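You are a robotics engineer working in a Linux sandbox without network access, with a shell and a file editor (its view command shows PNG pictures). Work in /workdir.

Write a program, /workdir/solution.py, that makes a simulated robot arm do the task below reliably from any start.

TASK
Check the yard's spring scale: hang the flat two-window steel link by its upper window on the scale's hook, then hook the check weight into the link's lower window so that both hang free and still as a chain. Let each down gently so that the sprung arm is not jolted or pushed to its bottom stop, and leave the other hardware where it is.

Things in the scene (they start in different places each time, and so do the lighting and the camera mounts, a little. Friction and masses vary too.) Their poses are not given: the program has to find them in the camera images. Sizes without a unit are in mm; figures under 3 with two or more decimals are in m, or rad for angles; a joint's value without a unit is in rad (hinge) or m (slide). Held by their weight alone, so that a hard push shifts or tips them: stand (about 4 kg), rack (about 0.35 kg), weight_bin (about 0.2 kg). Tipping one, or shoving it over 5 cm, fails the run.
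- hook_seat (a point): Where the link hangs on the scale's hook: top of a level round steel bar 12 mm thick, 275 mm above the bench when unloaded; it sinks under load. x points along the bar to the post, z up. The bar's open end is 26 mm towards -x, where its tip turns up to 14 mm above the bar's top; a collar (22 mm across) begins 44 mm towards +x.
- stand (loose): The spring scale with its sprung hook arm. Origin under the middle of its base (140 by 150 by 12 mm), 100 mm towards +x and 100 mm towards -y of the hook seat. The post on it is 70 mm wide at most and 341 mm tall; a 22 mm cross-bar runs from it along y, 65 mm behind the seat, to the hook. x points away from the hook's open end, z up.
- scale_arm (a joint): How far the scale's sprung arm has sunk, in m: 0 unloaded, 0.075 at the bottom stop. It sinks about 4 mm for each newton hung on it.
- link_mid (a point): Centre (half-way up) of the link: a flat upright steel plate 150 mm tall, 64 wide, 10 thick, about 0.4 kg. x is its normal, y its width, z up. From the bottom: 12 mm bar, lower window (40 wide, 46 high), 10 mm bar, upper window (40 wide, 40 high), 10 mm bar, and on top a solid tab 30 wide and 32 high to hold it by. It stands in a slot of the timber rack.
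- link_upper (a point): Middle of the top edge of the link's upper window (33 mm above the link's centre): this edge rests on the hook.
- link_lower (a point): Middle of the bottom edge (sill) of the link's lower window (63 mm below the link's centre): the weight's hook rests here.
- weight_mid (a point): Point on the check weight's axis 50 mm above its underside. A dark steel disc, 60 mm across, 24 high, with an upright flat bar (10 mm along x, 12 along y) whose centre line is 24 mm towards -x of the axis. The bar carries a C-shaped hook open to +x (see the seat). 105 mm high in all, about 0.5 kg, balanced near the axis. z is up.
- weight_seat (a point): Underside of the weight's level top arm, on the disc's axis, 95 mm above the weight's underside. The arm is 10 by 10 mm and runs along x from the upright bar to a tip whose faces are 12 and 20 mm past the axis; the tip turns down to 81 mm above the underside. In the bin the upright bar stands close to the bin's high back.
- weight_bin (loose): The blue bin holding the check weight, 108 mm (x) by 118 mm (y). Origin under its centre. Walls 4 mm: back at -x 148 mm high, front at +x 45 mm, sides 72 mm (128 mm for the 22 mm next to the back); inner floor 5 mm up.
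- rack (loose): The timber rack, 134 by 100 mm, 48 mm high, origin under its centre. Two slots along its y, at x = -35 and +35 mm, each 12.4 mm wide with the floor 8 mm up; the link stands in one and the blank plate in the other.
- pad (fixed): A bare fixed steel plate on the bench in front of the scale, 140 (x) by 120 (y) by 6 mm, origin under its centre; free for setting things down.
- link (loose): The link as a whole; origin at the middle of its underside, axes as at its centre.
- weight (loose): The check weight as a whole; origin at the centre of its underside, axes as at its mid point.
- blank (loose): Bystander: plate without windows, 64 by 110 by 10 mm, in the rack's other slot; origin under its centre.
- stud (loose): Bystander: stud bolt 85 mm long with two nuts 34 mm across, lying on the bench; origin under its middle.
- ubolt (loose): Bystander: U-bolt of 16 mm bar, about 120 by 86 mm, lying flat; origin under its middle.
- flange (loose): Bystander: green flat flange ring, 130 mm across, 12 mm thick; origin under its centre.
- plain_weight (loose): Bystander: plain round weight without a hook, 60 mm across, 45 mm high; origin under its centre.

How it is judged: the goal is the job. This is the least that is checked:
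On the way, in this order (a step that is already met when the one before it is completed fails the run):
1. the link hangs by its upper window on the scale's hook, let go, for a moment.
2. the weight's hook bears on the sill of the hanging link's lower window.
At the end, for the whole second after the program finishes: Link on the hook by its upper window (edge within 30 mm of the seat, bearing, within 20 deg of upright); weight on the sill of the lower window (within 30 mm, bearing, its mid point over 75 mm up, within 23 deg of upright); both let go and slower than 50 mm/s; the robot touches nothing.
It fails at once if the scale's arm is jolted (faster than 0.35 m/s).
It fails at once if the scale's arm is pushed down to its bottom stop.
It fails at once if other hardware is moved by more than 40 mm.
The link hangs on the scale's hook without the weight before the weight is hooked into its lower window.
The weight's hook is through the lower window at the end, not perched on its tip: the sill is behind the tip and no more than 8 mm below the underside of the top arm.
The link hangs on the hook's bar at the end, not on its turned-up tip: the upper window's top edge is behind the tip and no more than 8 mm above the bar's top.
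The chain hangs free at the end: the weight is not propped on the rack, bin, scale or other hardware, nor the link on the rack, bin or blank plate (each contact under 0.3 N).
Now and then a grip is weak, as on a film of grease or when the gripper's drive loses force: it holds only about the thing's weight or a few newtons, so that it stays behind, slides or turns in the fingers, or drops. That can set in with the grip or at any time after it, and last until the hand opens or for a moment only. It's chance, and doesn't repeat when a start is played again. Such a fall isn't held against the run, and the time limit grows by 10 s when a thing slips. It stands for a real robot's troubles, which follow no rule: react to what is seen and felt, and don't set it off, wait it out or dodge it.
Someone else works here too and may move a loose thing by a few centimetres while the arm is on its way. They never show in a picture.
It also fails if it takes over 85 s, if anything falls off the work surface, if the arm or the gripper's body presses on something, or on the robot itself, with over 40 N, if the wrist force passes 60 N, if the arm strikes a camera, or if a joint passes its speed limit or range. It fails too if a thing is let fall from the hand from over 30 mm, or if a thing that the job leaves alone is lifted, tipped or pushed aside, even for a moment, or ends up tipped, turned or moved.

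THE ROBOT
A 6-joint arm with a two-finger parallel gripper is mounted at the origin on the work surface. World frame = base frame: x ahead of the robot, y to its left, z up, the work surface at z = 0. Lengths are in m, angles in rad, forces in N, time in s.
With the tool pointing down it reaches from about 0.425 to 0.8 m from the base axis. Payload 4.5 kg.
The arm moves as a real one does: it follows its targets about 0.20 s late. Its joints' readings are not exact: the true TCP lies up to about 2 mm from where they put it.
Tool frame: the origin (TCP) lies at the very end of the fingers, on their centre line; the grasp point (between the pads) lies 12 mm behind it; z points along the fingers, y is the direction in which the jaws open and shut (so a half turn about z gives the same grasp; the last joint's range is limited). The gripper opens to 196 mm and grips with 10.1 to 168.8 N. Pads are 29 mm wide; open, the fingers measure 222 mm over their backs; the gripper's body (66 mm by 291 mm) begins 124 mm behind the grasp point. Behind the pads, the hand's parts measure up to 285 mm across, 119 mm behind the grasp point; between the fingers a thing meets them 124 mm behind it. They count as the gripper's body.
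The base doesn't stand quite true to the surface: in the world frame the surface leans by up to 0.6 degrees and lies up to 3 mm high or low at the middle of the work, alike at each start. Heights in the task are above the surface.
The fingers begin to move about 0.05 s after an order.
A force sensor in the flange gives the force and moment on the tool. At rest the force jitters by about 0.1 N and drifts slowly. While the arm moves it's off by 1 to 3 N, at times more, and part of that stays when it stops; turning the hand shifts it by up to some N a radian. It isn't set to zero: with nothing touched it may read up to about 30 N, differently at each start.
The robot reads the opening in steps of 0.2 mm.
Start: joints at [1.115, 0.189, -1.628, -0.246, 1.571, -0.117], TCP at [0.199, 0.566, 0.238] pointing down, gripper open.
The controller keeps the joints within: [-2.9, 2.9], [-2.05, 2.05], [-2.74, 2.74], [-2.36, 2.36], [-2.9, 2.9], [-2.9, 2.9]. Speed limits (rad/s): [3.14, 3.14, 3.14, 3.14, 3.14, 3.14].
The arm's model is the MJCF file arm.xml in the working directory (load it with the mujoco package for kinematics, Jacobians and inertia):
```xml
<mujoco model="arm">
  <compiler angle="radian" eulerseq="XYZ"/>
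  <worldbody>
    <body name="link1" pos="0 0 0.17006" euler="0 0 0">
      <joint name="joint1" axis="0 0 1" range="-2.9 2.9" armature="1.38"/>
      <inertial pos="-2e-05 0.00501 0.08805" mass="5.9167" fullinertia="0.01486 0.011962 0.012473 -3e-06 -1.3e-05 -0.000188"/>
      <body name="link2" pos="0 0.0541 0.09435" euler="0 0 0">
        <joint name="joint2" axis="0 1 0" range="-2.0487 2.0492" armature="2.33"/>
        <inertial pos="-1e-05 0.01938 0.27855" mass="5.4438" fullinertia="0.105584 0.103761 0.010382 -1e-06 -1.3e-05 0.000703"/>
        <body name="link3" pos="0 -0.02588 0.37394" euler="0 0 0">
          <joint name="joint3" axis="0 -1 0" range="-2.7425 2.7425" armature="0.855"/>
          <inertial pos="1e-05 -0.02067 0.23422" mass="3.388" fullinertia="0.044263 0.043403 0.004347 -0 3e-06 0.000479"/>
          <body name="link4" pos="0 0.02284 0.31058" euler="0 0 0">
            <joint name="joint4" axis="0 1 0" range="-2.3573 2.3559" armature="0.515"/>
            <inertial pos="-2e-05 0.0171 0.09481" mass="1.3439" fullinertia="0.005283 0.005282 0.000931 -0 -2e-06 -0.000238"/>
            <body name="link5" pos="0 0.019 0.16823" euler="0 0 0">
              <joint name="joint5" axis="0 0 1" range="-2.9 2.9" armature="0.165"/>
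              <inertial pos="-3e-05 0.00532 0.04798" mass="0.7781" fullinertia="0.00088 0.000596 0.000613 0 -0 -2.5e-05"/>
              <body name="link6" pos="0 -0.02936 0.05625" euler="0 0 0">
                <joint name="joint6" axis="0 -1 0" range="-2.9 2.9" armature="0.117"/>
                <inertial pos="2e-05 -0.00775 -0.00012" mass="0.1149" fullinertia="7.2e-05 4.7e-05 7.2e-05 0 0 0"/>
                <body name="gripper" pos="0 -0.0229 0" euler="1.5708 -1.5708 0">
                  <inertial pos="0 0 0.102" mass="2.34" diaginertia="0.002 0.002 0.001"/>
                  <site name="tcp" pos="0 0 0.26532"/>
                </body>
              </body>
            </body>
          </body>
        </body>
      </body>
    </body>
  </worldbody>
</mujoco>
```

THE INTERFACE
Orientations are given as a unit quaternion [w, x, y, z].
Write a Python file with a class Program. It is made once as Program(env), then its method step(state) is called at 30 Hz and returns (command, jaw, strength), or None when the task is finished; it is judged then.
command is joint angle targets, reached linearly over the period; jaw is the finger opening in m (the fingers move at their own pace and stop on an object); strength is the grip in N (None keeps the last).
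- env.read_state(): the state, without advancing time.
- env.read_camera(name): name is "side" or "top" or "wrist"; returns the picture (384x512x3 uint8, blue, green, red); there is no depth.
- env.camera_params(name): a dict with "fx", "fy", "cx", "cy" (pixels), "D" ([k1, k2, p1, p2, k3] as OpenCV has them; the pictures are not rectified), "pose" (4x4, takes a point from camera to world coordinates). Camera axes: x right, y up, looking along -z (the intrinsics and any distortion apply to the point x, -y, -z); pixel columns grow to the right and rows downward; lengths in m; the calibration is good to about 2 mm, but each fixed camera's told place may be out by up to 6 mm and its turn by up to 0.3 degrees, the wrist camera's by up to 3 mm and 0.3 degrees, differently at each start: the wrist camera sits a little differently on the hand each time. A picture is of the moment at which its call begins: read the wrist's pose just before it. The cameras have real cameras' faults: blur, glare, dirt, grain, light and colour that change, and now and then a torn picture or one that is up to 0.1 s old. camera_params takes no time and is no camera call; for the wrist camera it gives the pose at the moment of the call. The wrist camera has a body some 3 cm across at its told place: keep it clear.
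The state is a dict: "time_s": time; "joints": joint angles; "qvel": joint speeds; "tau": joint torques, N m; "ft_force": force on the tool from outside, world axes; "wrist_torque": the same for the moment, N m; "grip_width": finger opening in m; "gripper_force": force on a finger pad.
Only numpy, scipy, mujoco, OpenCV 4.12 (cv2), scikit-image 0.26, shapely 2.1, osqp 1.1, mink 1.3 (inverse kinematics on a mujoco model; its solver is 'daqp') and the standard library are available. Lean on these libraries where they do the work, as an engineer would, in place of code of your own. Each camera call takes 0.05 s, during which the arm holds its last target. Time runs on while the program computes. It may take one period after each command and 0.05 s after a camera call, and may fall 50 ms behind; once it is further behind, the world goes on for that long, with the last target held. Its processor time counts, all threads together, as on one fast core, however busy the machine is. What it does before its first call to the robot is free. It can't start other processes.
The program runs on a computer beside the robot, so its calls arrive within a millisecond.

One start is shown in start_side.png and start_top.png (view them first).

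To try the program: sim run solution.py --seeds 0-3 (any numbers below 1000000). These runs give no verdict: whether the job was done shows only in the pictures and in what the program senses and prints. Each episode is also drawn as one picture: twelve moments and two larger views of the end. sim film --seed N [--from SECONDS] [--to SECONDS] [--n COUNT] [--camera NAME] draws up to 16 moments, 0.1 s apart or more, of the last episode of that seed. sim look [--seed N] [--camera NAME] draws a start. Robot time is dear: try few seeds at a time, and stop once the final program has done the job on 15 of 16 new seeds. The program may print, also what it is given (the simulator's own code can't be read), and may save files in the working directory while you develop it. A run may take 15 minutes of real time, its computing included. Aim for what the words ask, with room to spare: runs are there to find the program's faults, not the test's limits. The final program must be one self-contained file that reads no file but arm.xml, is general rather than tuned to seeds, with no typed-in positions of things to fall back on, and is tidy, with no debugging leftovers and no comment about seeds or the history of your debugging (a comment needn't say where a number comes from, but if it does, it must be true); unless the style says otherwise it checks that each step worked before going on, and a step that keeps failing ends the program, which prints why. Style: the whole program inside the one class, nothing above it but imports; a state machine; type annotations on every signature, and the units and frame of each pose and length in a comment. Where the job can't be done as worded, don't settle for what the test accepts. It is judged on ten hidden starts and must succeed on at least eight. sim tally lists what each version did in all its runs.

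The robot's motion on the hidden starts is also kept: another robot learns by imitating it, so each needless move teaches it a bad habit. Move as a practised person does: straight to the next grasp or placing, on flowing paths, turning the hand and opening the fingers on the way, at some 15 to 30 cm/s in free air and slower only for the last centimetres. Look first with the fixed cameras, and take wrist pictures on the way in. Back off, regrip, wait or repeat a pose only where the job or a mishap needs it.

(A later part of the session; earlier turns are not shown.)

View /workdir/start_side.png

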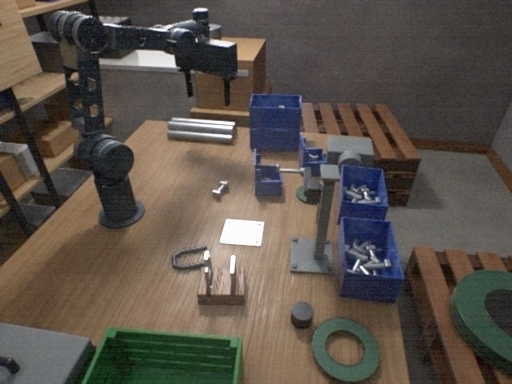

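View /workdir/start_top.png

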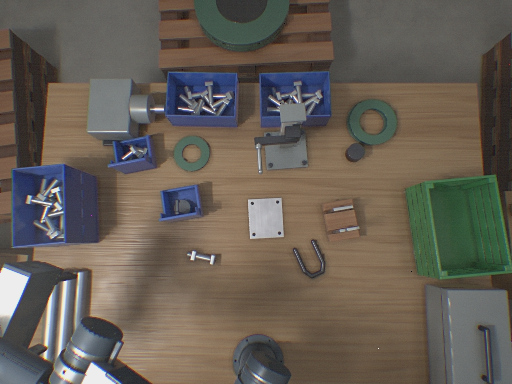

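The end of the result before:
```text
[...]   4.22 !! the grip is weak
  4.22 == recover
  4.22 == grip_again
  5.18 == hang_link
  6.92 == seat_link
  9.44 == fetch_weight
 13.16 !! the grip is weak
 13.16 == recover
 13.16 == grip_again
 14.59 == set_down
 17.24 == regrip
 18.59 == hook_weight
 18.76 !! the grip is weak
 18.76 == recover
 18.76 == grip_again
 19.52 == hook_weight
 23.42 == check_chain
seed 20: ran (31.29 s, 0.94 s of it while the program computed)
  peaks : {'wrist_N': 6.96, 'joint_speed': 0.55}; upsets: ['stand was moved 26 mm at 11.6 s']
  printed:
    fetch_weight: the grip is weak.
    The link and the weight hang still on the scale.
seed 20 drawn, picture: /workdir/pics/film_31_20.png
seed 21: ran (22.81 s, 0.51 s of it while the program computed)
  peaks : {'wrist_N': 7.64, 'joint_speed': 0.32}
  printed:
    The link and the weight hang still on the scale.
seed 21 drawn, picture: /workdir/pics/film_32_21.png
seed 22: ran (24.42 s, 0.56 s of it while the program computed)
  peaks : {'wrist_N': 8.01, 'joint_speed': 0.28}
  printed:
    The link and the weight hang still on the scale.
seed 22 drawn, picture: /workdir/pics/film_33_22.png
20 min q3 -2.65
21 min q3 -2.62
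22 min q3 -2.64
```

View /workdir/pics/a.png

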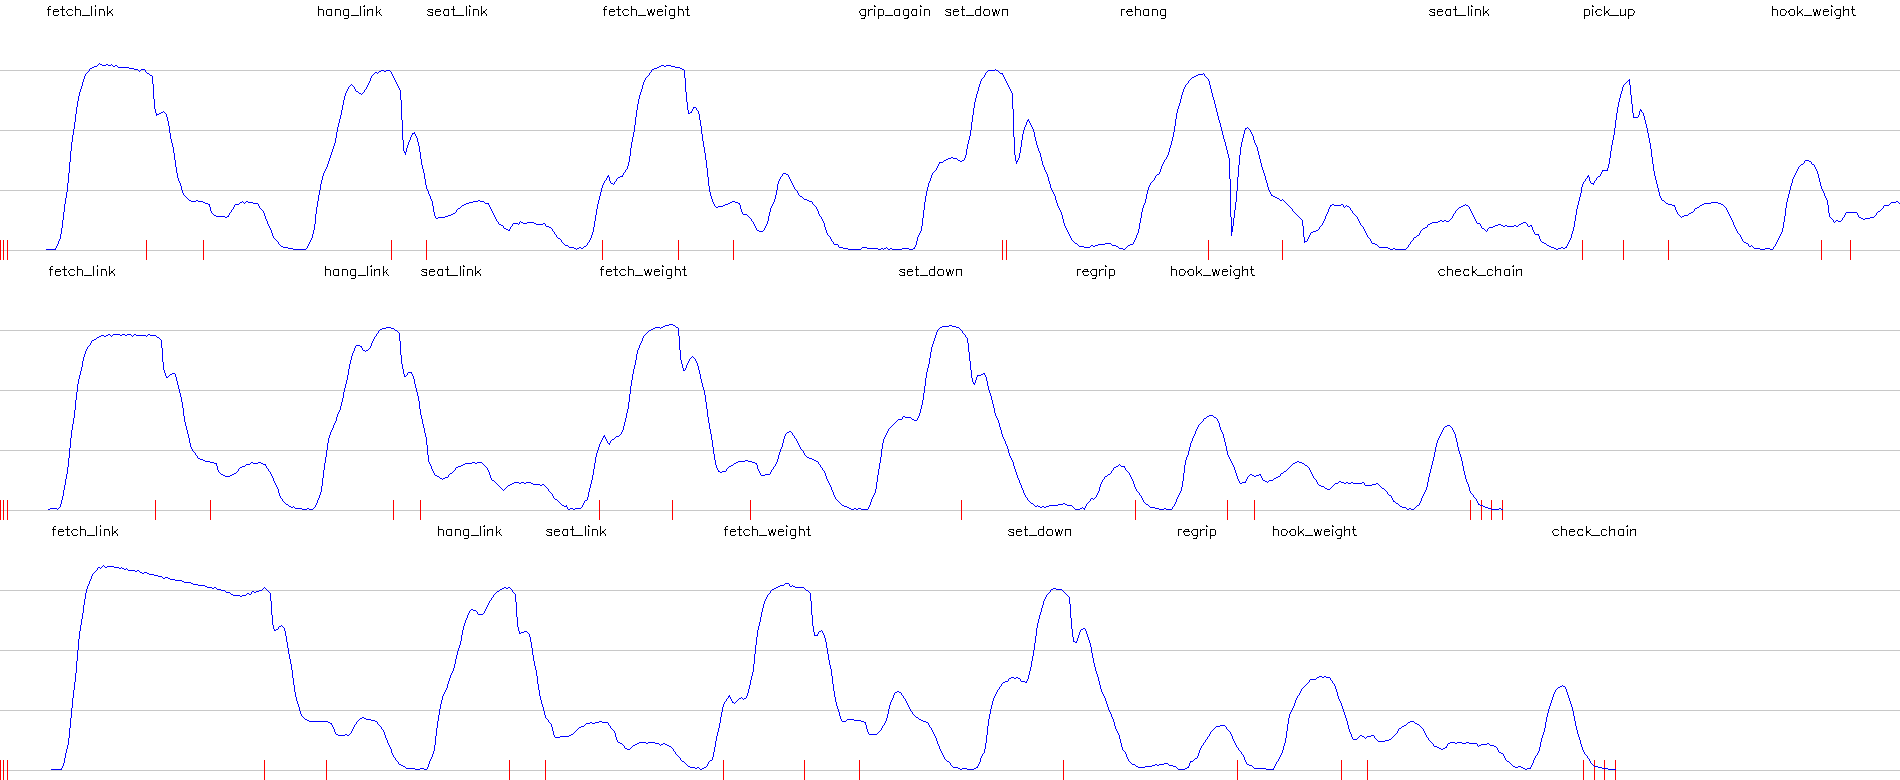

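```bash
cd /workdir; python dev/ld.py 20 log | cut -c1-90 | grep -vE 'link 0.[123]' | sed -n '8,60p'; python dev/ld.py 20 tr 12.1 13.2 | sed -n '1~2p' | awk '{print $1,$2,$(NF-1),$NF}' | tr '\n' ';'; sed -n 1,330p solution.py
```

```bash
cd /workdir; sed -n 331,770p solution.py; wc solution.py; awk 'length>120{print FNR}' solution.py
```

View /workdir/pics/film_31_20.png

```text
  5.59   #5 hook 0.35 [610.9 -10.7 274.9] [0.  0.  0.2] [0.35 0.27]
  6.09   #6 grip False 0.81 [-0.   0.3  2.9] [-0.   0.1 -0. ] [0.36 0.19 0.81 0.51] 
  6.09   #6 scale 0.74 [610.7  -8.5 275.3] [0.  0.  0.4] [0.74 0.57 0.58 0.73]
  6.09   #6 hook 0.65 [610.8  -8.7 275.4] [0.  0.  0.6] [0.65 0.65]
  6.09 == seat_link
  8.61   #7 hook 0.52 [608.4  -8.6 274.9] [-0.4  2.2  1.3] [0.52 0.49]
  8.61   #7 hook 0.68 [608.7  -8.6 260.8] [ 0.2 -0.3  0.9] [0.68 0.68]
  8.61 == fetch_weight
  9.69   #8 bin 0.80 [ 518.5 -278.5   -1.9] [ 0.  0. 12.] [0.8  0.56 0.4  0.79]
  9.69   #8 weight 0.80 [ 504.3 -282.8    2.5] [ 0.   0.  19.9] [0.8  0.7  0.79 0.25]
 10.47   #9 bin 0.83 [ 518.2 -277.5    0. ] [ 0.   0.  12.4] [0.82 0.54 0.4  0.83]
 10.47   #9 weight 0.83 [ 505.1 -282.1    1.8] [ 0.   0.  22.1] [0.83 0.79 0.82 0.29]
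 12.26 !! the grip is weak
 12.26 == recover
 12.26 == grip_again
 13.49 == set_down
 14.32   #10 grip False 0.96 [-0.2  0.3  0.1] [-0.   0.2  0. ] [0.03 0.05 0.96 0.96] 
 14.32   #10 base 0.42 [607.9  -8.2 273.7] [0.  0.  1.4] [0.42 0.42]
 14.32   #10 base 0.89 [582.4  -8.1 273.4] [0.  0.  0.9] [0.89 0.74 0.85 0.42]
 14.38   #11 base 0.42 [608.4  -8.2 273.5] [0.  0.  1.3] [0.42 0.42]
 14.38   #11 base 0.89 [582.3  -8.3 273.2] [0. 0. 1.] [0.89 0.73 0.69 0.42]
 14.38   #11 pad 0.99 [480.8 -34.4  -0.3] [0.  0.  8.6] [0.99 0.99]
 15.99 == rehang
 17.26   #12 hook 0.56 [586.6 -11.3 259.2] [0.  0.  0.9] [0.56 0.16 0.3  0.01]
 17.26   #12 link 0.51 [609.1 -18.3 151.6] [-6.   0.5  0.6] [0.51 0.2  0.16 0.05]
 17.26   #12 link 0.51 [609.  -18.2 151.8] [-5.9  0.5  0.4] [0.51 0.51]
 18.32   #13 hook 0.65 [583.3 -12.9 259.3] [0.  0.  0.7] [0.65 0.45 0.42 0.59]
 20.41 == seat_link
 22.61   #14 hook 0.44 [582.1 -12.8 274.4] [0.5 2.2 1.3] [0.44 0.44]
 22.61   #14 hook 0.61 [582.3 -12.6 260.7] [-0.3  0.   1.1] [0.61 0.61]
 22.61 == fetch_weight
 22.61 == pick_up
 23.19   #15 weight 0.66 [513.5 -28.9   5.5] [0. 0. 3.] [0.66 0.6  0.51 0.65]
 23.84   #16 weight 0.83 [513.  -28.9   5.2] [0.  0.  1.8] [0.83 0.7  0.64 0.83]
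 25.29 == hook_weight
 26.02   #17 grip False 0.81 [-0.4  0.4 -2.2] [ 0.1  0.5 -0. ] [0.33 0.28 0.8  0.82] 
 26.02   #17 base 0.64 [582.3 -10.3 273. ] [0.  0.  1.2] [0.64 0.64]
 26.02   #17 link 0.45 [582.5  -8.5 151.5] [1.1 1.  2.2] [0.45 0.25 0.21 0.13]
 26.44   #18 grip False 0.87 [-0.3  0.3 -2. ] [ 0.   0.5 -0. ] [0.37 0.29 0.87 0.88] 
 26.44   #18 base 0.60 [583.  -10.5 273. ] [0.  0.  1.1] [0.59 0.6 ]
 26.44   #18 link 0.57 [582.  -12.6 152.7] [0.  0.5 1. ] [0.57 0.25 0.2  0.29]
 29.02 == check_chain
 29.49   #19 link 0.53 [580.   -9.3 134.6] [1.5 1.1 1. ] [0.53 0.48]
 29.49   #19 weight 0.54 [582.6 -10.3  49.9] [1.6 0.8 0.1] [0.5  0.38 0.29 0.54]
 29.64   #20 weight 0.55 [582.5  -8.9  50. ] [ 2.1  0.9 -0.1] [0.49 0.37 0.28 0.55]
 29.79   #21 weight 0.54 [583.9  -8.7  50. ] [ 2.1  0.5 -0.1] [0.49 0.37 0.28 0.54]
 29.94   #22 weight 0.54 [584.9  -9.5  49.9] [1.8 0.1 0.1] [0.51 0.39 0.29 0.54]
12.12 fetch_weight 9.6 60.0;12.19 fetch_weight 9.6 60.0;12.26 grip_again 9.9 17.8;12.32 grip_again 9.9 14.7;12.39 grip_again 9.9 14.6;12.46 grip_again 9.9 14.6;12.53 grip_again 10.8 0.2;12.59 grip_again 20.5 0.0;12.66 grip_again 22.8 0.0;12.72 grip_again 12.4 0.0;12.79 grip_again 9.6 60.0;12.86 grip_again 9.6 60.0;12.93 grip_again 9.6 60.0;12.99 grip_again 9.6 60.0;13.06 grip_again 9.6 60.0;13.12 grip_again 9.6 60.0;13.19 grip_again 9.6 60.0;from collections import Counter, deque
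from collections.abc import Callable, Generator, Sequence
from contextlib import suppress
from itertools import product
from types import SimpleNamespace
from typing import Any, NamedTuple

import cv2
import mink
import mujoco
import numpy as np
from scipy.spatial.transform import Rotation


class Program:
    """Hangs the link on the scale's hook, then hooks the check weight into the link.

    A state machine: each state is a generator that yields one command per period and returns the
    name of the next state. A failed check raises Mishap, which leads to the "recover" state.

    The weight is regripped on the pad: the bin's high back only admits a grip on its top arm, but
    that arm has to be free to enter the link, with the hand leaning back from the scale's hook.

    Poses are 4x4 matrices. Lengths are in m and angles in rad unless a comment says mm. The things'
    own frames are those of the task; "hook" is the hook seat. self.pose holds them in the world frame.
    """

    class Mishap(Exception):
        """A step did not work."""

    class Grasp(NamedTuple):
        """A way to hold a thing, with the jaws closing along its y axis."""

        x: float  # of the TCP, in the thing's frame, m
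        z: float  # of the TCP, in the thing's frame, m
        lean: float  # of the hand towards the thing's -x, rad
        width: float  # between the pads when holding, m
        opening: float  # between the pads when coming and going, m
        then: str  # the state that follows
        pinch: bool = False  # loose at first, so that a toppled thing swings upright

    Command = tuple[np.ndarray, float, float]  # joint targets (rad), jaw opening (m), grip (N)
    Motion = Generator[Command, None, None]
    State = Generator[Command, None, str]

    PERIOD = 1 / 30  # s
    TRIES = 4  # failures of one state that end the program
    FAST, BRISK, SLOW, GENTLE, CREEP = 0.30, 0.16, 0.08, 0.045, 0.01  # TCP speeds, m/s
    TURN_RATE = 1.0  # of the hand, rad/s
    HARD, FIRM, LOOSE = 150.0, 60.0, 10.1  # grips, N
    BUMP = 12.0  # change of wrist force that counts as a collision, N
    SEARCH_POINTS = 90  # edge points per pose in a grid search
    SURE, SEEN, CONFIRMED = 0.55, 0.45, 0.28  # least edge support of a thing anywhere, nearby, and where last known
    TURNS = np.linspace(-0.27, 0.27, 7)  # headings tried about a thing's last known one, rad

    BENCH_SLOPE = 0.0085  # rise of the bench along world y, m/m, measured by touch
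    # Heights above the underside of their thing or the bench, m.
    SEAT_HEIGHT, SLOT_FLOOR, BIN_FLOOR, PAD_TOP = 0.275, 0.008, 0.005, 0.006
    LINK_EDGE, LINK_SILL, WEIGHT_SEAT = 0.108, 0.012, 0.095
    # Ways in which a fallen thing comes to rest: height of its origin above the bench (m) and pitch (rad).
    RESTS = {"link": ((0.007, 1.57), (0.005, 1.38), (0.005, 1.18), (0.003, 0)), "weight": ((0.003, 0), (0.032, -1.57))}
    ENTRY = {"link": 0.0215, "weight": 0.026}  # height above the first touch that centres a tip in its window, m
    PLAY = {"link": 0.006, "weight": 0.009}  # slip in the fingers that the window still forgives, m
    SPRING = 250.0  # of the scale's arm, N/m
    LOAD = {"link": 3.9, "weight": 4.9}  # N

    TAB = Grasp(x=0.0, z=0.125, lean=0.0, width=0.030, opening=0.056, then="hang_link")
    ARM = Grasp(x=0.007, z=0.084, lean=0.17, width=0.010, opening=0.030, then="set_down")
    BAR = Grasp(x=-0.031, z=0.077, lean=0.30, width=0.012, opening=0.030, then="hook_weight")
    PINCH = {"link": TAB._replace(z=0.151, pinch=True), "weight": ARM._replace(x=0.004, z=0.104, pinch=True)}

    def __init__(self, env: Any) -> None:
        cv2.setNumThreads(1)
        self.env = env
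        self.arm = mink.Configuration(mujoco.MjModel.from_xml_path("arm.xml"))
        self.reach = mink.FrameTask("tcp", "site", position_cost=1.0, orientation_cost=0.3, lm_damping=1e-4)
        self.limits = [mink.ConfigurationLimit(self.arm.model, min_distance_from_limits=0.02)]
        self.shapes = self._make_shapes()
        self.blend = np.hanning(13)[1:-1]  # rounds the path's corners and its changes of speed
        self.trail: deque[np.ndarray] = deque(maxlen=len(self.blend))  # recent joint solutions, rad
        self.lead = np.eye(4)  # TCP pose that runs ahead of the arm along the path, world
        self.mount_fix = np.eye(4)  # correction of the wrist camera's told pose, tool frame
        self.pose: dict[str, np.ndarray] = {}  # last known poses, world
        self.grasp: Program.Grasp | None = None  # the grasp now held
        self.in_hand = np.eye(4)  # pose of the held thing, tool frame
        self.pivot = np.zeros(3)  # middle of the pads' contact, in the held thing's frame, m
        self.way_up: list[np.ndarray] = []  # TCP poses from the last grasp up into free air, world
        self.tare: np.ndarray | None = None  # wrist force when a guarded move began, world, N
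        self.jaw, self.strength = self.TAB.opening, self.FIRM
        self.job = "link"  # the thing to be hung next
        self.link_upset = False  # whether the link no longer hangs as it was left
        self.lifts: deque[float] = deque(maxlen=10)  # recent upward wrist forces, N
        self.sensed: dict = {}
        self.machine = self._run()

    def step(self, state: dict) -> Command | None:
        self.sensed = state
        return next(self.machine, None)

    def _run(self) -> Motion:
        """Run the states until the job is done or one of them keeps failing."""
        states = {"survey": self._survey, "fetch_link": self._fetch_link, "hang_link": self._hang_link,
                  "seat_link": self._seat_link, "fetch_weight": self._fetch_weight, "set_down": self._set_down,
                  "regrip": self._regrip, "hook_weight": self._hook_weight, "check_chain": self._check_chain,
                  "recover": self._recover, "grip_again": self._grip_again, "rehang": self._rehang,
                  "seek": self._seek, "pick_up": self._pick_up}
        failures: Counter[str] = Counter()
        self._halt()
        state = "survey"
        while state != "done":
            try:
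                state = yield from states[state]()
            except self.Mishap as mishap:
                failures[state] += 1
                if failures[state] >= self.TRIES:
                    print(f"Giving up, {state} failed {self.TRIES} times: {mishap}.")
                    return
                print(f"{state}: {mishap}.")
                state = "recover"
        print("The link and the weight hang still on the scale.")

    # ------------------------------------------------------------------ states

    def _survey(self) -> State:
        """Find the things with the fixed cameras and calibrate the wrist camera on the fingers."""
        self._calibrate_wrist()
        top, side = self._look("top"), self._look("side")
        for name, shape, height in (("bin", "bin", 0), ("hook", "scale", self.SEAT_HEIGHT), ("pad", "pad", 0)):
            self.pose[name], _ = self._spot(top, side, shape, height)
        self.pose["rack"], rack_from_side = self._spot(top, side, "full_rack", 0)
        vote = self._slot_vote(top, self.pose["rack"]) + self._slot_vote(side, rack_from_side)
        self.pose["link"] = self.pose["rack"] @ self._frame(np.copysign(0.035, vote), 0, self.SLOT_FLOOR)
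        self.pose["weight"] = self._raised(self.pose["bin"], self.BIN_FLOOR)
        yield from self._tick()
        return "fetch_link"

    def _fetch_link(self) -> State:
        """Take the link by its tab and draw it out of the rack."""
        yield from self._pick(self._fitting(self.TAB), 0.085, 0.045, self._see_racked_link)
        return (yield from self._lift(self._raised(self.lead, 0.055)))

    def _hang_link(self) -> State:
        """Carry the link to the scale and line its upper window up with the hook."""
        def see(view: SimpleNamespace) -> bool:
            if not self.grasp.pinch:
                self._check_grip(view)
            return self._see_hook(view)

        yield from self._climb(self._link_at(0.08, 0), 0.27)
        yield from self._home_in(lambda back: self._link_at(back, self.ENTRY["link"]), 0.08, 0.052, see)
        return "seat_link"

    def _seat_link(self) -> State:
        """Bring the link over the hook's seat, let it down and see that the scale's arm stays sunk."""
        yield from self._hang(self._link_at)
        yield from self._withdraw(0.06, 0.025)
        if not any(self._has_sunk(self._look("wrist"), "hook", self.LOAD["link"]) for _ in range(3)):
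            raise self.Mishap("the link is not on the hook")
        return "fetch_weight"

    def _fetch_weight(self) -> State:
        """Take the weight by its top arm and lift it out of the bin, away from the walls."""
        self.job, self.link_upset = "weight", False
        if np.linalg.norm((self.pose["weight"] - self.pose["bin"])[:2, 3]) > 0.06:
            return "pick_up"
        yield from self._pick(self.ARM, 0.12, 0.078, self._see_binned_weight)
        lifted = self._raised(self.pose["weight"], 0.095)
        lifted[:2, 3] = (lifted[:2, 3] + 2 * self.pose["bin"][:2, 3]) / 3
        return (yield from self._lift(self._raised(self.lead, 0.015), self._carrying(lifted @ self._frame(0.01))))

    def _set_down(self) -> State:
        """Stand the weight on the pad."""
        over = self._raised(self._pad_hand(), 0.09)
        if np.linalg.norm((over - self.lead)[:2, 3]) > 0.12:
            yield from self._move(over, self.FAST, short=0.06)
        yield from self._move(self._raised(over, -0.04), self.FAST)
        view = self._look("wrist")
        self._check_grip(view)
        self._check_scale(view)
        self._locate(view, "pad", self._level("pad", 0), (0.008, 0.008), [0])
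        down = self._pad_hand()
        self._guard()
        yield from self._move(self._raised(down, 0.02), self.BRISK)
        yield from self._move(self._raised(down, 0.002), self.SLOW)
        yield from self._settle(0.003)
        yield from self._touch_down()
        yield from self._release()
        self.pose["weight"] = self._level("weight", self.PAD_TOP)
        return "rehang" if self.link_upset else "regrip"

    def _regrip(self) -> State:
        """Slide the open fingers back along the weight and take it by its upright bar."""
        for _ in range(self.TRIES):
            yield from self._move(self._gripping(self.BAR), self.SLOW)
            yield from self._settle(0.004)
            if self._locate(self._look("wrist"), "weight", self.pose["weight"], (0.014, 0.008), self.TURNS[2:-2]):
                self.pose["weight"] = self._level("weight", self.PAD_TOP)
                if self._near(self._gripping(self.BAR), self.lead, 0.004, 0.12):
                    yield from self._close(self.BAR)
                    return (yield from self._lift(self._raised(self.lead, 0.02)))
        raise self.Mishap("the weight is not where it was put down")

    def _hook_weight(self) -> State:
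        """Pass the weight's tip through the lower window and let the weight down on the sill."""
        def weight_at(back: float, up: float) -> np.ndarray:
            """TCP pose (world) that holds the weight `back` m before and `up` m above where it meets the sill."""
            return self._carrying(self._under_link() @ self._frame(-back, 0, up))

        def see(view: SimpleNamespace) -> bool:
            if self._check_grip(view):
                raise self.Mishap("the weight has moved in the fingers")
            self.link_upset = False
            self._check_scale(view)
            if self.link_upset:
                raise self.Mishap("the scale has been shifted")
            self.link_upset = not (self._see_hanging(view, "link", 0.016)
                                   and self._near(self.pose["link"], self._hanging("link"), 0.02, 0.2))
            return not self.link_upset

        yield from self._move(weight_at(0.07, self.ENTRY["weight"]), self.BRISK, short=0.015)
        yield from self._home_in(lambda back: weight_at(back, self.ENTRY["weight"]), 0.06, 0.04, see, self.GENTLE)
        yield from self._hang(weight_at)
        yield from self._withdraw(0.065, 0.015)
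        return "check_chain"

    def _check_chain(self) -> State:
        """See that the weight has drawn the link down, and watch it until it hangs still."""
        yield from self._settle(0.003)
        track: deque[np.ndarray] = deque(maxlen=4)  # of the disc's top over half a swing, world, m
        misses = 0
        for _ in range(150):
            view = self._look("wrist")
            if (track or self._has_sunk(view, "link", self.LOAD["weight"])) and self._see_hanging(view, "weight", 0.03):
                misses = 0
                track.append(self._apply(self.pose["weight"], np.array([0, 0, 0.024])))
                if len(track) == track.maxlen and np.hypot(*np.ptp(track, axis=0)[:2]) < 0.004:
                    return "done"
            elif (misses := misses + 1) > 12:
                raise self.Mishap("the weight does not hang under the link")
            yield from self._tick(3)
        raise self.Mishap("the chain keeps swinging")

    def _recover(self) -> State:
        """After a mishap, carry on with what is in the hand, or back the empty hand off for a look."""
        self.tare = None
        if "link" not in self.pose:
            yield from self._tick(3)
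            return "survey"
        if self.grasp and self.strength == self.HARD and self._over_origin():
            return "grip_again"
        if self.grasp:
            return "hang_link" if self.job == "link" else "set_down"
        self.jaw = max(self.jaw, (self.TAB if self.job == "link" else self.ARM).opening)
        yield from self._leave_scale()
        yield from self._move(self._raised(self.lead, max(0.0, 0.21 - self.lead[2, 3])), self.BRISK)
        return "seek"

    def _grip_again(self) -> State:
        """Put a weakly held thing back where it stood, open the fingers and take it anew."""
        grasp, way_up, stood = self.grasp, self.way_up, self.pose[self.job]
        with suppress(self.Mishap):  # a thing that has slid touches down early
            self._guard()
            yield from self._move(way_up[0], self.SLOW)
            yield from self._tick(6)
            yield from self._settle(0.002)
        if not self.grasp:
            return "recover"
        yield from self._release()
        self.pose[self.job] = stood
        yield from self._close(grasp)
        return (yield from self._lift(*way_up[1:]))

    def _rehang(self) -> State:
        """Take a link that has been upset on the hook by its tab again and lift it off the bar."""
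        self.job = "link"
        self.pose["link"] = self._hanging("link")
        yield from self._move(self._raised(self.lead, 0.035), self.BRISK)
        yield from self._leave_scale()
        yield from self._climb(self.lead, 0.33)
        yield from self._pick(self.TAB, 0.07, 0.04, self._see_crooked_link)
        yield from self._move(self._raised(self.lead, 0.025), self.GENTLE)
        return "seat_link"

    def _seek(self) -> State:
        """Look where the thing in work has got to, about the place where it was last known."""
        x, y = self.pose[self.job][:2, 3]  # world, m
        lookout = self._frame(x, y, max(0.21, self.lead[2, 3]), np.pi, -0.1, self._yaw(self.lead) + np.pi)
        for back in (0.05, 0.08, 0.11):
            if self._clearance(lookout @ self._frame(-back)) > 0.04:
                break
        yield from self._move(lookout @ self._frame(-back), self.BRISK)
        yield from self._settle()
        return self._find_lost(self._look("wrist"))

    def _pick_up(self) -> State:
        """Pick a thing off the bench or the pad, whether it stands or has toppled."""
        def see(view: SimpleNamespace) -> bool:
            return self._locate(view, self.job, self.pose[self.job], (0.04, 0.04), self.TURNS)

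        pose = self.pose[self.job]
        if self.job == "link" and np.cos(self._yaw(pose) - np.arctan2(pose[1, 3], pose[0, 3])) < -0.6:
            pose = pose @ self._frame(yaw=np.pi)  # the link's faces are alike; this spares the wrist a half turn
        pitch = self._pitch(pose) if abs(self._pitch(pose)) > 0.12 else 0.0
        self.pose[self.job] = self._frame(*pose[:3, 3], 0, pitch, self._yaw(pose))
        if abs(pitch) < 0.5:
            grasps = [self.TAB] if self.job == "link" else [self.BAR, self.ARM]
            yield from self._pick(self._fitting(*grasps), 0.085, 0.045, see)
            yield from self._lift(self._raised(self.lead, 0.02))
        else:
            yield from self._pick(self._fitting(self.PINCH[self.job]._replace(lean=pitch)), 0.10, 0.06, see)
            yield from self._swing_upright()
        yield from self._leave_scale()
        if self.job == "weight" and np.linalg.norm((self.lead - self.pose["pad"])[:2, 3]) > 0.08:
            yield from self._climb(self.lead, 0.18)
        if self.job == "link" and self.grasp.pinch:
            yield from self._climb(self.lead, 0.3)
            yield from self._move(self._link_at(0.13, self.ENTRY["link"]), self.FAST)
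            yield from self._settle(0.003)
            self._sight_tilt()
        return self.grasp.then

    # ------------------------------------------------------------------ handling

    def _home_in(self, goal: Callable[[float], np.ndarray], far: float, near: float,
                 see: Callable[[SimpleNamespace], bool], speed: float = FAST) -> Motion:
        """Approach from goal(far) to goal(near), looking on the way until two pictures agree.

        goal gives the TCP pose (world) for a stand-off in m; see updates self.pose from a picture.
        """
        yield from self._move(goal(far), speed)
```

```text
        sighted = False
        for _ in range(7):
            aim = goal(near)
            if see(self._look("wrist")):
                if sighted and self._near(goal(near), aim, 0.007, 0.3):
                    if not self._near(goal(near), self.lead, 0.003, 0.1):
                        yield from self._move(goal(near), self.SLOW)
                    return
                sighted = True
                if not self._near(goal(near), aim, 0.025, 0.5):
                    yield from self._move(goal(far), self.BRISK)
                yield from self._move(goal(near), self.SLOW)
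            yield from self._tick(2)
        raise self.Mishap("the wrist camera does not show the target")

    def _pick(self, grasp: Grasp, far: float, near: float,
              see: Callable[[SimpleNamespace], bool]) -> Motion:
        """Come down on a thing and grip it. far, near: stand-offs for looking, along the fingers, m."""
        def above(height: float) -> np.ndarray:
            """TCP pose (world) on a slope from behind, from where the fingers do not hide the thing."""
            return self._gripping(grasp) @ self._frame((near - height) * (1 + grasp.x / 0.04), 0, -height)

        self.jaw = self.TAB.opening
        yield from self._travel(above(far))
        yield from self._home_in(above, far, near, see)
        self.jaw = grasp.opening
        self._guard()
        yield from self._move(self._gripping(grasp), self.BRISK, short=0.04)
        yield from self._move(self._gripping(grasp), self.SLOW)
        yield from self._settle(0.003)
        yield from self._close(grasp)

    def _lift(self, *way_up: np.ndarray) -> State:
        """Raise the thing just gripped through TCP poses (world); returns the state that its grasp is for."""
        self.way_up = [self.lead, *way_up]
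        for pose in way_up:
            yield from self._move(pose, self.BRISK)
        return self.grasp.then

    def _over_origin(self) -> bool:
        """Whether the hand is still right above the place where it took the thing."""
        return bool(self.way_up) and np.linalg.norm((self._hand() - self.way_up[0])[:2, 3]) < 0.005

    def _hang(self, hand_at: Callable[[float, float], np.ndarray]) -> Motion:
        """Thread the held thing on, lower it until the scale's spring carries it, and let go.

        hand_at(back, up): TCP pose (world) `back` m before and `up` m above the first touch.
        """
        load, entry = self.LOAD[self.job], self.ENTRY[self.job]
        try:
            self._guard()
            yield from self._move(hand_at(0, entry), self.SLOW)
            yield from self._move(hand_at(0, 0.004), self.GENTLE)
            free = np.median(self.lifts)
            yield from self._move(hand_at(0, -load / self.SPRING), self.GENTLE)
            for _ in range(2):
                yield from self._settle()
                borne = np.mean(list(self.lifts)[-3:]) - free
                if abs(borne - load) < 0.65 * load:
                    break
                trim = np.clip((borne - load) / self.SPRING, -0.01, 0.02)  # m
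                yield from self._move(self._raised(self.lead, trim), self.GENTLE)
            else:
                raise self.Mishap(f"the scale does not take the {self.job}'s load")
        except self.Mishap:
            self.tare = None
            if self.grasp:
                yield from self._move(self._raised(self.lead, (hand_at(0, entry) - self.lead)[2, 3]), self.SLOW)
                yield from self._move(hand_at(0.07, entry), self.SLOW)
            raise
        yield from self._release()

    def _swing_upright(self) -> Motion:
        """Raise a pinched thing about its foot as one raises a ladder, lift it and tighten the grip."""
        foot = self.pose[self.job][:3, 3]  # world, m
        start, reach = self.lead, self.lead[:3, 3] - foot
        for angle in np.linspace(0.2, 1.4, 7):
            shift = reach * (np.cos(angle) - 1) + (0, 0, np.linalg.norm(reach) * np.sin(angle))
            yield from self._move(self._frame(*shift) @ start, self.BRISK)
        yield from self._move(self._raised(self.lead, 0.025), self.SLOW)
        yield from self._settle()
        self.strength = self.FIRM
        yield from self._tick(4)
        self._note_held(self._swung(-self._pitch(self._hand() @ self.in_hand)))

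    def _close(self, grasp: Grasp) -> Motion:
        """Shut the fingers, check the width held and note how the thing sits in the hand."""
        self.tare, self.way_up = None, []
        self.jaw, self.strength = 0.0, self.LOOSE if grasp.pinch else self.FIRM
        yield from self._tick(5)
        for _ in range(20):
            before = self.sensed["grip_width"]
            yield from self._tick(2)
            if before - self.sensed["grip_width"] < 0.0005:
                break
        if abs(self.sensed["grip_width"] - grasp.width) > 0.004:
            raise self.Mishap(f"the fingers missed the {self.job}")
        self.grasp = grasp
        self._note_held(self.pose[self.job])
        points = self.shapes["tab" if self.job == "link" else "weight"].points
        x, _, z = self._apply(self.in_hand, points).T  # tool frame, m
        beyond_pads = np.maximum(np.abs(x) - 0.0145, z)
        self.pivot = points[beyond_pads <= max(0.0, beyond_pads.min())].mean(0) * (1, 0, 1)

    def _note_held(self, pose: np.ndarray) -> None:
        """Note the held thing's pose (world) in the tool frame; the flat pads centre it and square it."""
        held = np.linalg.inv(self._hand()) @ pose
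        self.in_hand = self._frame(held[0, 3], 0, held[2, 3], np.pi, np.arctan2(-held[2, 0], held[0, 0]))

    def _release(self) -> Motion:
        """Open the fingers and note where the thing was left."""
        grasp, self.grasp, self.tare = self.grasp, None, None
        self.pose[self.job] = self._hand() @ self.in_hand
        self.jaw = grasp.opening
        for _ in range(30):
            yield from self._tick()
            if self.sensed["grip_width"] > grasp.width + 0.004:
                return
        raise self.Mishap("the fingers do not open")

    def _touch_down(self) -> Motion:
        """Lower the held thing until the surface takes its weight."""
        free = []
        for _ in range(60):
            self.lead = self._raised(self.lead, -self.CREEP * self.PERIOD)
            yield from self._tick()
            if len(free) < 6:
                free.append(self.sensed["ft_force"][2])
            elif self.sensed["ft_force"][2] > np.mean(free) + 3:
                self._halt()
                return
        raise self.Mishap("the weight does not touch down")

    def _pad_hand(self) -> np.ndarray:
        """TCP pose (world) that stands the held weight on the pad, as near the link and facing it as can be.

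        The hand has to stay clear of the hook, and the arm has to reach the leaning grasp there.
        """
        lean = np.arctan2(self.in_hand[2, 0], self.in_hand[0, 0])
        tilt = lean - np.clip(lean, 0, self.BAR.lean)  # left to the weight if it has turned in the fingers
        for along, turn in product((0.032, 0.012, -0.01), (0, 0.2, 0.4, 0.6, 0.8, 1.0)):
            point = self._apply(self.pose["pad"], np.array([along, 0, self.PAD_TOP]))  # world, m
            spot = self._frame(*point, yaw=self._yaw(self.pose["hook"]) + turn)
            hand = self._carrying(spot @ self._frame(z=0.03 * abs(np.sin(tilt)), pitch=tilt))
            if self._clearance(hand) > 0.012 and self._reachable(self._gripping(self.BAR, spot)):
                return hand
        raise self.Mishap("there is no room to regrip the weight on the pad")

    def _link_at(self, back: float, up: float) -> np.ndarray:
        """TCP pose (world) that holds the link `back` m before and `up` m above where it meets the hook's bar."""
        return self._carrying(self.pose["hook"] @ self._frame(-0.003 - back, 0, up - self.LINK_EDGE))

    def _under_link(self) -> np.ndarray:
        """Pose (world) of the weight with its arm on the sill, were the link hanging plumb."""
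        edge = self._apply(self.pose["link"], np.array([0, 0, self.LINK_EDGE]))  # world, m
        drop = self.LINK_EDGE - self.LINK_SILL + self.WEIGHT_SEAT
        return self._frame(*edge, yaw=self._yaw(self.pose["link"])) @ self._frame(0.001, 0, -drop)

    def _fitting(self, *grasps: Grasp) -> Grasp:
        """One of the grasps, leant as little further as is needed to be within reach and clear of things."""
        for extra, grasp in product((0, 0.15, -0.15, 0.3, -0.3, 0.45), grasps):
            if grasp is self.BAR and extra:
                continue  # the hook and the arm's reach leave this lean no play
            grasp = grasp._replace(lean=grasp.lean + extra)
            if grasp.pinch:  # the fingers' lowest corner goes 2 mm past the grasp's middle
                grasp = grasp._replace(x=grasp.x + np.sign(grasp.lean) * (0.002 - 0.0145 * abs(np.sin(extra))))
            hand = self._gripping(grasp)
            if min(map(self._clearance, (hand, hand @ self._frame(z=-0.06)))) > 0.01 and self._reachable(hand):
                return grasp
        raise self.Mishap(f"the hand cannot get at the {self.job}")

    def _clearance(self, hand: np.ndarray) -> float:
        """Gap (m) between the tall things and the hand, its camera and its wrist at a TCP pose (world)."""
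        boxes = np.vstack([self._hand_boxes(self.TAB.opening),  # tool frame, m
                           [[(0.03, 0.095), (-0.02, 0.02), (-0.27, -0.228)],
                            [(-0.045, 0.045), (-0.045, 0.045), (-0.38, -0.235)]]])
        points = self._apply(np.linalg.inv(hand), np.vstack(self._tall_things()))[:, None]
        return float(np.linalg.norm(points - np.clip(points, boxes[..., 0], boxes[..., 1]), axis=2).min())

    def _tall_things(self) -> list[np.ndarray]:
        """Edge points (world, m) of the scale, the bin and, once it hangs, the link."""
        things = [("hook", "scale"), ("bin", "bin")] + [("link", "link")] * (self.job == "weight")
        return [self._apply(self.pose[name], self.shapes[shape].points) for name, shape in things]

    def _swung(self, turn: float) -> np.ndarray:
        """Pose (world) of the held thing, were it turned by `turn` rad about the pads' contact."""
        return self._hand() @ self.in_hand @ self._frame(*self.pivot, pitch=turn) @ self._frame(*-self.pivot)

    def _gripping(self, grasp: Grasp, pose: np.ndarray | None = None) -> np.ndarray:
        """TCP pose (world) of a grasp on its thing at pose (world; by default where it was last known)."""
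        pose = self.pose[self.job] if pose is None else pose
        return pose @ self._frame(grasp.x, 0, grasp.z, np.pi, -grasp.lean)

    def _carrying(self, pose: np.ndarray) -> np.ndarray:
        """TCP pose (world) that brings the held thing to pose (world)."""
        return pose @ np.linalg.inv(self.in_hand)

    # ------------------------------------------------------------------ motion

    def _move(self, goal: np.ndarray, speed: float, short: float = 0.0) -> Motion:
        """Run the lead pose to goal (TCP, world), or to `short` m before it, without stopping the arm."""
        start = self.lead
        length = np.linalg.norm(goal[:3, 3] - start[:3, 3])
        angle = Rotation.from_matrix(goal[:3, :3] @ start[:3, :3].T).magnitude()
        count = round(max(length / speed, angle / self.TURN_RATE) / self.PERIOD)
        for done in range(count):
            if length * (1 - done / count) < short:
                return
            self.lead = self._between(start, goal, (done + 1) / count)
            yield from self._tick()
        self.lead = goal

    def _travel(self, goal: np.ndarray) -> Motion:
        """Cross the bench to goal (TCP, world), passing in front of the scale's hook."""
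        gate = self._apply(self.pose["hook"], np.array([-0.11, 0, 0]))  # world, m
        start, passing, end = (np.arctan2(p[1], p[0]) for p in (self.lead[:3, 3], gate, goal[:3, 3]))
        if min(start, end) + 0.1 < passing < max(start, end) - 0.1:
            via = self._between(self.lead, goal, (passing - start) / (end - start))
            if np.hypot(*via[:2, 3]) > np.hypot(*gate[:2]):
                via[:2, 3] = gate[:2]
                yield from self._move(via, self.FAST)
        yield from self._move(goal, self.FAST)

    def _withdraw(self, back: float, up: float) -> Motion:
        """Draw the hand away from the scale along its hook, by `back` m and `up` m."""
        yield from self._move(self._frame(*-back * self.pose["hook"][:2, 0], up) @ self.lead, self.BRISK)

    def _leave_scale(self) -> Motion:
        """Draw the hand back if it is too close to the hook to rise."""
        ahead, aside, _ = self._apply(np.linalg.inv(self.pose["hook"]), self.lead[:3, 3])  # hook frame, m
        if ahead > -0.09 and abs(aside) < 0.15:
            yield from self._withdraw(ahead + 0.09, 0.01)

    def _climb(self, goal: np.ndarray, height: float) -> Motion:
        """Rise steeply to a TCP height (world, m), already edging towards goal (TCP, world)."""
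        rise = height - self.lead[2, 3]
        if rise > 0:
            way = goal[:2, 3] - self.lead[:2, 3]
            way *= min(1.0, 0.3 * rise / (np.linalg.norm(way) + 1e-9))
            yield from self._move(self._frame(*way, rise) @ self.lead, self.FAST)

    def _settle(self, within: float = 0.001) -> Motion:
        """Let the arm catch up with the lead pose to `within` m."""
        for _ in range(25):
            if self._near(self._hand(), self.lead, within, 0.02):
                return
            yield from self._tick()

    def _tick(self, count: int = 1) -> Motion:
        """Follow the lead pose for some periods, watching the grip and the wrist force."""
        for _ in range(count):
            self.trail.append(self._solve(self.lead, 3, 0.025))
            yield np.average(self.trail, axis=0, weights=self.blend), self.jaw, self.strength
            self.lifts.append(self.sensed["ft_force"][2])
            if self.grasp and self.sensed["grip_width"] < self.grasp.width - 0.005:
                self.pose[self.job], self.grasp = self._hand() @ self.in_hand, None
                raise self.Mishap(f"the {self.job} slipped out of the fingers")
            if self.grasp and self.strength == self.FIRM and self.sensed["gripper_force"] < 0.5 * self.FIRM:
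                self.strength = self.HARD
                if self.tare is None and self._over_origin():
                    self._halt()
                    raise self.Mishap("the grip is weak")
            if self.tare is not None and np.linalg.norm(self.sensed["ft_force"] - self.tare) > self.BUMP:
                self._halt()
                raise self.Mishap("the hand met something")

    def _guard(self) -> None:
        """From now on treat a change of wrist force as a collision."""
        self.tare = np.array(self.sensed["ft_force"])

    def _halt(self) -> None:
        """Drop the rest of the path and stay where the arm is."""
        self.lead = self._hand()
        self.trail.extend([np.array(self.sensed["joints"])] * len(self.blend))

    def _hand(self) -> np.ndarray:
        """Present TCP pose, world."""
        self.arm.update(np.array(self.sensed["joints"]))
        return self.arm.get_transform_frame_to_world("tcp", "site").as_matrix()

    def _solve(self, pose: np.ndarray, rounds: int, stride: float) -> np.ndarray:
        """Joint angles (rad) for a TCP pose (world), at most `stride` rad a round from the last solution."""
        self.arm.update(self.trail[-1])
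        self.reach.set_target(mink.SE3.from_matrix(pose))
        for _ in range(rounds):
            change = mink.solve_ik(self.arm, [self.reach], 1.0, "daqp", 1e-8, limits=self.limits)
            self.arm.integrate_inplace(change, min(1.0, stride / (np.abs(change).max() + 1e-9)))
        return self.arm.q

    def _reachable(self, pose: np.ndarray) -> bool:
        """Whether the arm reaches a TCP pose (world) with room left in every joint."""
        joints = self._solve(pose, 20, 0.25)
        return bool((self.arm.model.jnt_range[:, 1] - np.abs(joints)).min() > 0.06
                    and np.linalg.norm(self.reach.compute_error(self.arm)) < 0.001)

    # ------------------------------------------------------------------ finding things

    def _look(self, camera: str, mask_hand: bool = True) -> SimpleNamespace:
        """Take a picture."""
        self.sensed = self.env.read_state()
        params = self.env.camera_params(camera)
        masked = self._hand_boxes(self.sensed["grip_width"]) if mask_hand else ()
        return self._view(camera, self.env.read_camera(camera), params, self._hand(), masked)

    def _calibrate_wrist(self) -> None:
        """Correct the wrist camera's told pose so that the fingers appear where they are."""
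        view = self._look("wrist", mask_hand=False)
        self.shapes["fingers"] = self._finger_shape(self.sensed["grip_width"])
        seen = self._refine(view, "fingers", view.hand, (0.003, 0.003, 0.003, 0, 0, 0.005), reaches=(8, 6, 4, 3, 2))
        if self._support(view, "fingers", seen) < 0.7:
            raise self.Mishap("the wrist camera does not show the fingers")
        self.mount_fix = np.linalg.inv(seen) @ view.hand @ self.mount_fix

    def _spot(self, top: SimpleNamespace, side: SimpleNamespace, shape: str,
              height: float) -> tuple[np.ndarray, np.ndarray]:
        """Search the bench for a shape at a height (m) and strike it from the top view.

        Returns its world pose as the top camera has it and as the side camera has it.
        """
        middle = self._frame(0.58, 0, height)  # of the area within the arm's reach, world
        ranked = []
        for _, pose in self._search(top, shape, middle, (0.18, 0.40), 0.005, np.radians(np.arange(-30, 31, 6)), 6):
            pose = self._refine(top, shape, pose, (0.005, 0.005, 0, 0, 0, 0.07), reaches=(2, 1, 1))
            for score, other in self._search(side, shape, pose, (0.016, 0.016), 0.002, [0], 1):
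                ranked.append((self._support(top, shape, pose) + score, pose, other))
        score, pose, other = max(ranked, key=lambda entry: entry[0], default=(0, middle, middle))
        if score < self.SEEN:
            raise self.Mishap(f"the fixed cameras do not show the {shape}")
        taken = self._project(top, self._apply(pose, self.shapes[shape].points))
        cv2.fillConvexPoly(top.soft, cv2.convexHull(taken.round().astype(np.int32)), (0, 0))
        return pose, other

    def _slot_vote(self, view: SimpleNamespace, rack: np.ndarray) -> float:
        """Positive if the link seems to stand in the +x slot of the rack (world pose), the blank in the other."""
        vote = 0.0
        for (shape, sign), slot in product((("link", 1), ("tab", 1), ("blank", -1)), (1, -1)):
            guess = rack @ self._frame(0.035 * slot, 0, self.SLOT_FLOOR)
            for score, _ in self._search(view, shape, guess, (0.0015, 0.018), 0.0015, [0], 1):
                vote += sign * slot * score
        return vote

    def _match(self, view: SimpleNamespace, shape: str, guess: np.ndarray, span: Sequence[float],
               turns: Sequence[float], tilt: float = 0.0, behind: Sequence[str] = ()) -> tuple[float, np.ndarray]:
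        """Support and world pose of a shape's best fit about guess (world).

        span: half-widths along and across its heading, m; turns: headings to try, rad; tilt: its likely lean, rad.
        """
        up = np.abs(guess[2, :3])
        slack = np.r_[0.004 - 0.0032 * up, np.maximum(tilt, 0.06 * up)]
        cell = max(0.002, min(span) / 36)  # m
        poses = [pose for _, pose in self._search(view, shape, guess, span, cell, turns, 3, behind)]
        poses = [self._refine(view, shape, pose, slack, behind) for pose in poses + [guess]]
        return max(((self._support(view, shape, pose, behind), pose) for pose in poses), key=lambda fit: fit[0])

    def _locate(self, view: SimpleNamespace, name: str, guess: np.ndarray, span: Sequence[float],
                turns: Sequence[float], tilt: float = 0.0, behind: Sequence[str] = ()) -> bool:
        """Look for a thing as _match does, and note its pose if it is there."""
        support, pose = self._match(view, name, guess, span, turns, tilt, behind)
        found = support >= (self.CONFIRMED if self._near(pose, self.pose[name], 0.008, 0.15) else self.SEEN)
        if found:
            self.pose[name] = pose
        return found

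    def _level(self, name: str, height: float) -> np.ndarray:
        """A thing's last known pose (world), set upright `height` m above the bench."""
        x, y = self.pose[name][:2, 3]
        return self._frame(x, y, height + self.BENCH_SLOPE * y, yaw=self._yaw(self.pose[name]))

    def _see_racked_link(self, view: SimpleNamespace) -> bool:
        """Look for the link standing in either slot of the rack."""
        guess = self._level("rack", self.SLOT_FLOOR)
        return self._locate(view, "link", guess, (0.085, 0.07), self.TURNS, 0.01, ["rack"])

    def _see_hook(self, view: SimpleNamespace) -> bool:
        """Look for the scale as a whole, then closely at its hook."""
        support, pose = self._match(view, "scale", self._level("hook", self.SEAT_HEIGHT), (0.06, 0.06), self.TURNS)
        if support >= self.SEEN:
            self.pose["hook"] = pose
        return self._locate(view, "hook", pose, (0.004, 0.004), [0]) or support >= self.SEEN

    def _has_sunk(self, view: SimpleNamespace, name: str, load: float) -> bool:
        """Whether the hook or the link sits lower than last known, as it must with `load` N more on it."""
        before, after = (self._match(view, name, self._raised(self.pose[name], -sink), (0.002, 0.002), [0], 0.02)[0]
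                         for sink in (0, load / self.SPRING))
        return after > max(before, self.CONFIRMED)

    def _see_binned_weight(self, view: SimpleNamespace) -> bool:
        """Look for the bin, then for the weight standing in it."""
        heading = self._yaw(self.pose["weight"])
        if not (self._locate(view, "bin", self._level("bin", 0), (0.06, 0.06), self.TURNS)
                and self._locate(view, "weight", self._level("bin", self.BIN_FLOOR), (0.026, 0.03),
                                 np.linspace(-0.45, 0.45, 11), behind=["bin"])):
            return False
        arm = self._apply(self.pose["weight"], np.array([(0, y, 0.105) for y in (-0.006, 0.006)]))  # world, m
        if self._sample(view.clear, self._project(view, arm)[None]).min() < 1:  # the disc alone tells no heading
            self.pose["weight"] = self._frame(*self.pose["weight"][:3, 3], yaw=heading)
        return True

    def _see_crooked_link(self, view: SimpleNamespace) -> bool:
        """Look for the loaded hook, then for the link hanging anywhere on its bar, however crookedly."""
        sink = self.LOAD["link"] / self.SPRING
        support, arm = self._match(view, "hook", self._level("hook", self.SEAT_HEIGHT - sink), (0.04, 0.04), self.TURNS)
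        if support < self.SEEN:
            return False
        self.pose["hook"] = self._raised(arm, sink)
        fits = []
        for roll in np.linspace(-0.48, 0.48, 9):  # the link's centre, 28 mm under the bar's axis, hangs plumb
            guess = arm @ self._frame(0.01, 0, -0.006, roll) @ self._frame(0, -0.028 * np.tan(roll), -0.102)
            fits.append(self._match(view, "link", guess, (0.036, 0.006), self.TURNS[1:-1], 0.04))
        return self._locate(view, "link", max(fits, key=lambda fit: fit[0])[1], (0.002, 0.002), [0], 0.04)

    def _check_scale(self, view: SimpleNamespace) -> None:
        """Note if the scale has been shifted under the link; a second picture has to bear that out."""
        for second in (False, True):
            view = self._look("wrist") if second else view
            here, _ = self._match(view, "base", self.pose["hook"], (0.006, 0.006), [0])
            if here > self.SEEN:
                return
            there, pose = self._match(view, "base", self.pose["hook"], (0.05, 0.05), self.TURNS)
            if there < max(self.SEEN, here + 0.25):
                return
        self.pose["hook"], self.link_upset = pose, True

    def _hanging(self, name: str) -> np.ndarray:
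        """Pose (world) in which the link or the weight should hang once it has been let go."""
        if name == "link":
            touch = self.pose["hook"] @ self._frame(-0.003, 0, -self.LINK_EDGE)
        else:
            touch = self._under_link()
        return self._raised(touch, -self.LOAD[name] / self.SPRING)

    def _see_hanging(self, view: SimpleNamespace, name: str, span: float) -> bool:
        """Look for the link or the weight within `span` m of where it should hang."""
        return self._locate(view, name, self._hanging(name), (span, span), self.TURNS[1:-1], 0.03)

    def _find_lost(self, view: SimpleNamespace) -> str:
        """Note the likeliest resting pose of the thing in work; returns the state that goes on from there."""
        name = self.job
        holder, floor, fetch, onward = (("rack", self.SLOT_FLOOR, "fetch_link", "fetch_weight") if name == "link"
                                        else ("bin", self.BIN_FLOOR, "fetch_weight", "check_chain"))
 1094  7247 62846 solution.py
```

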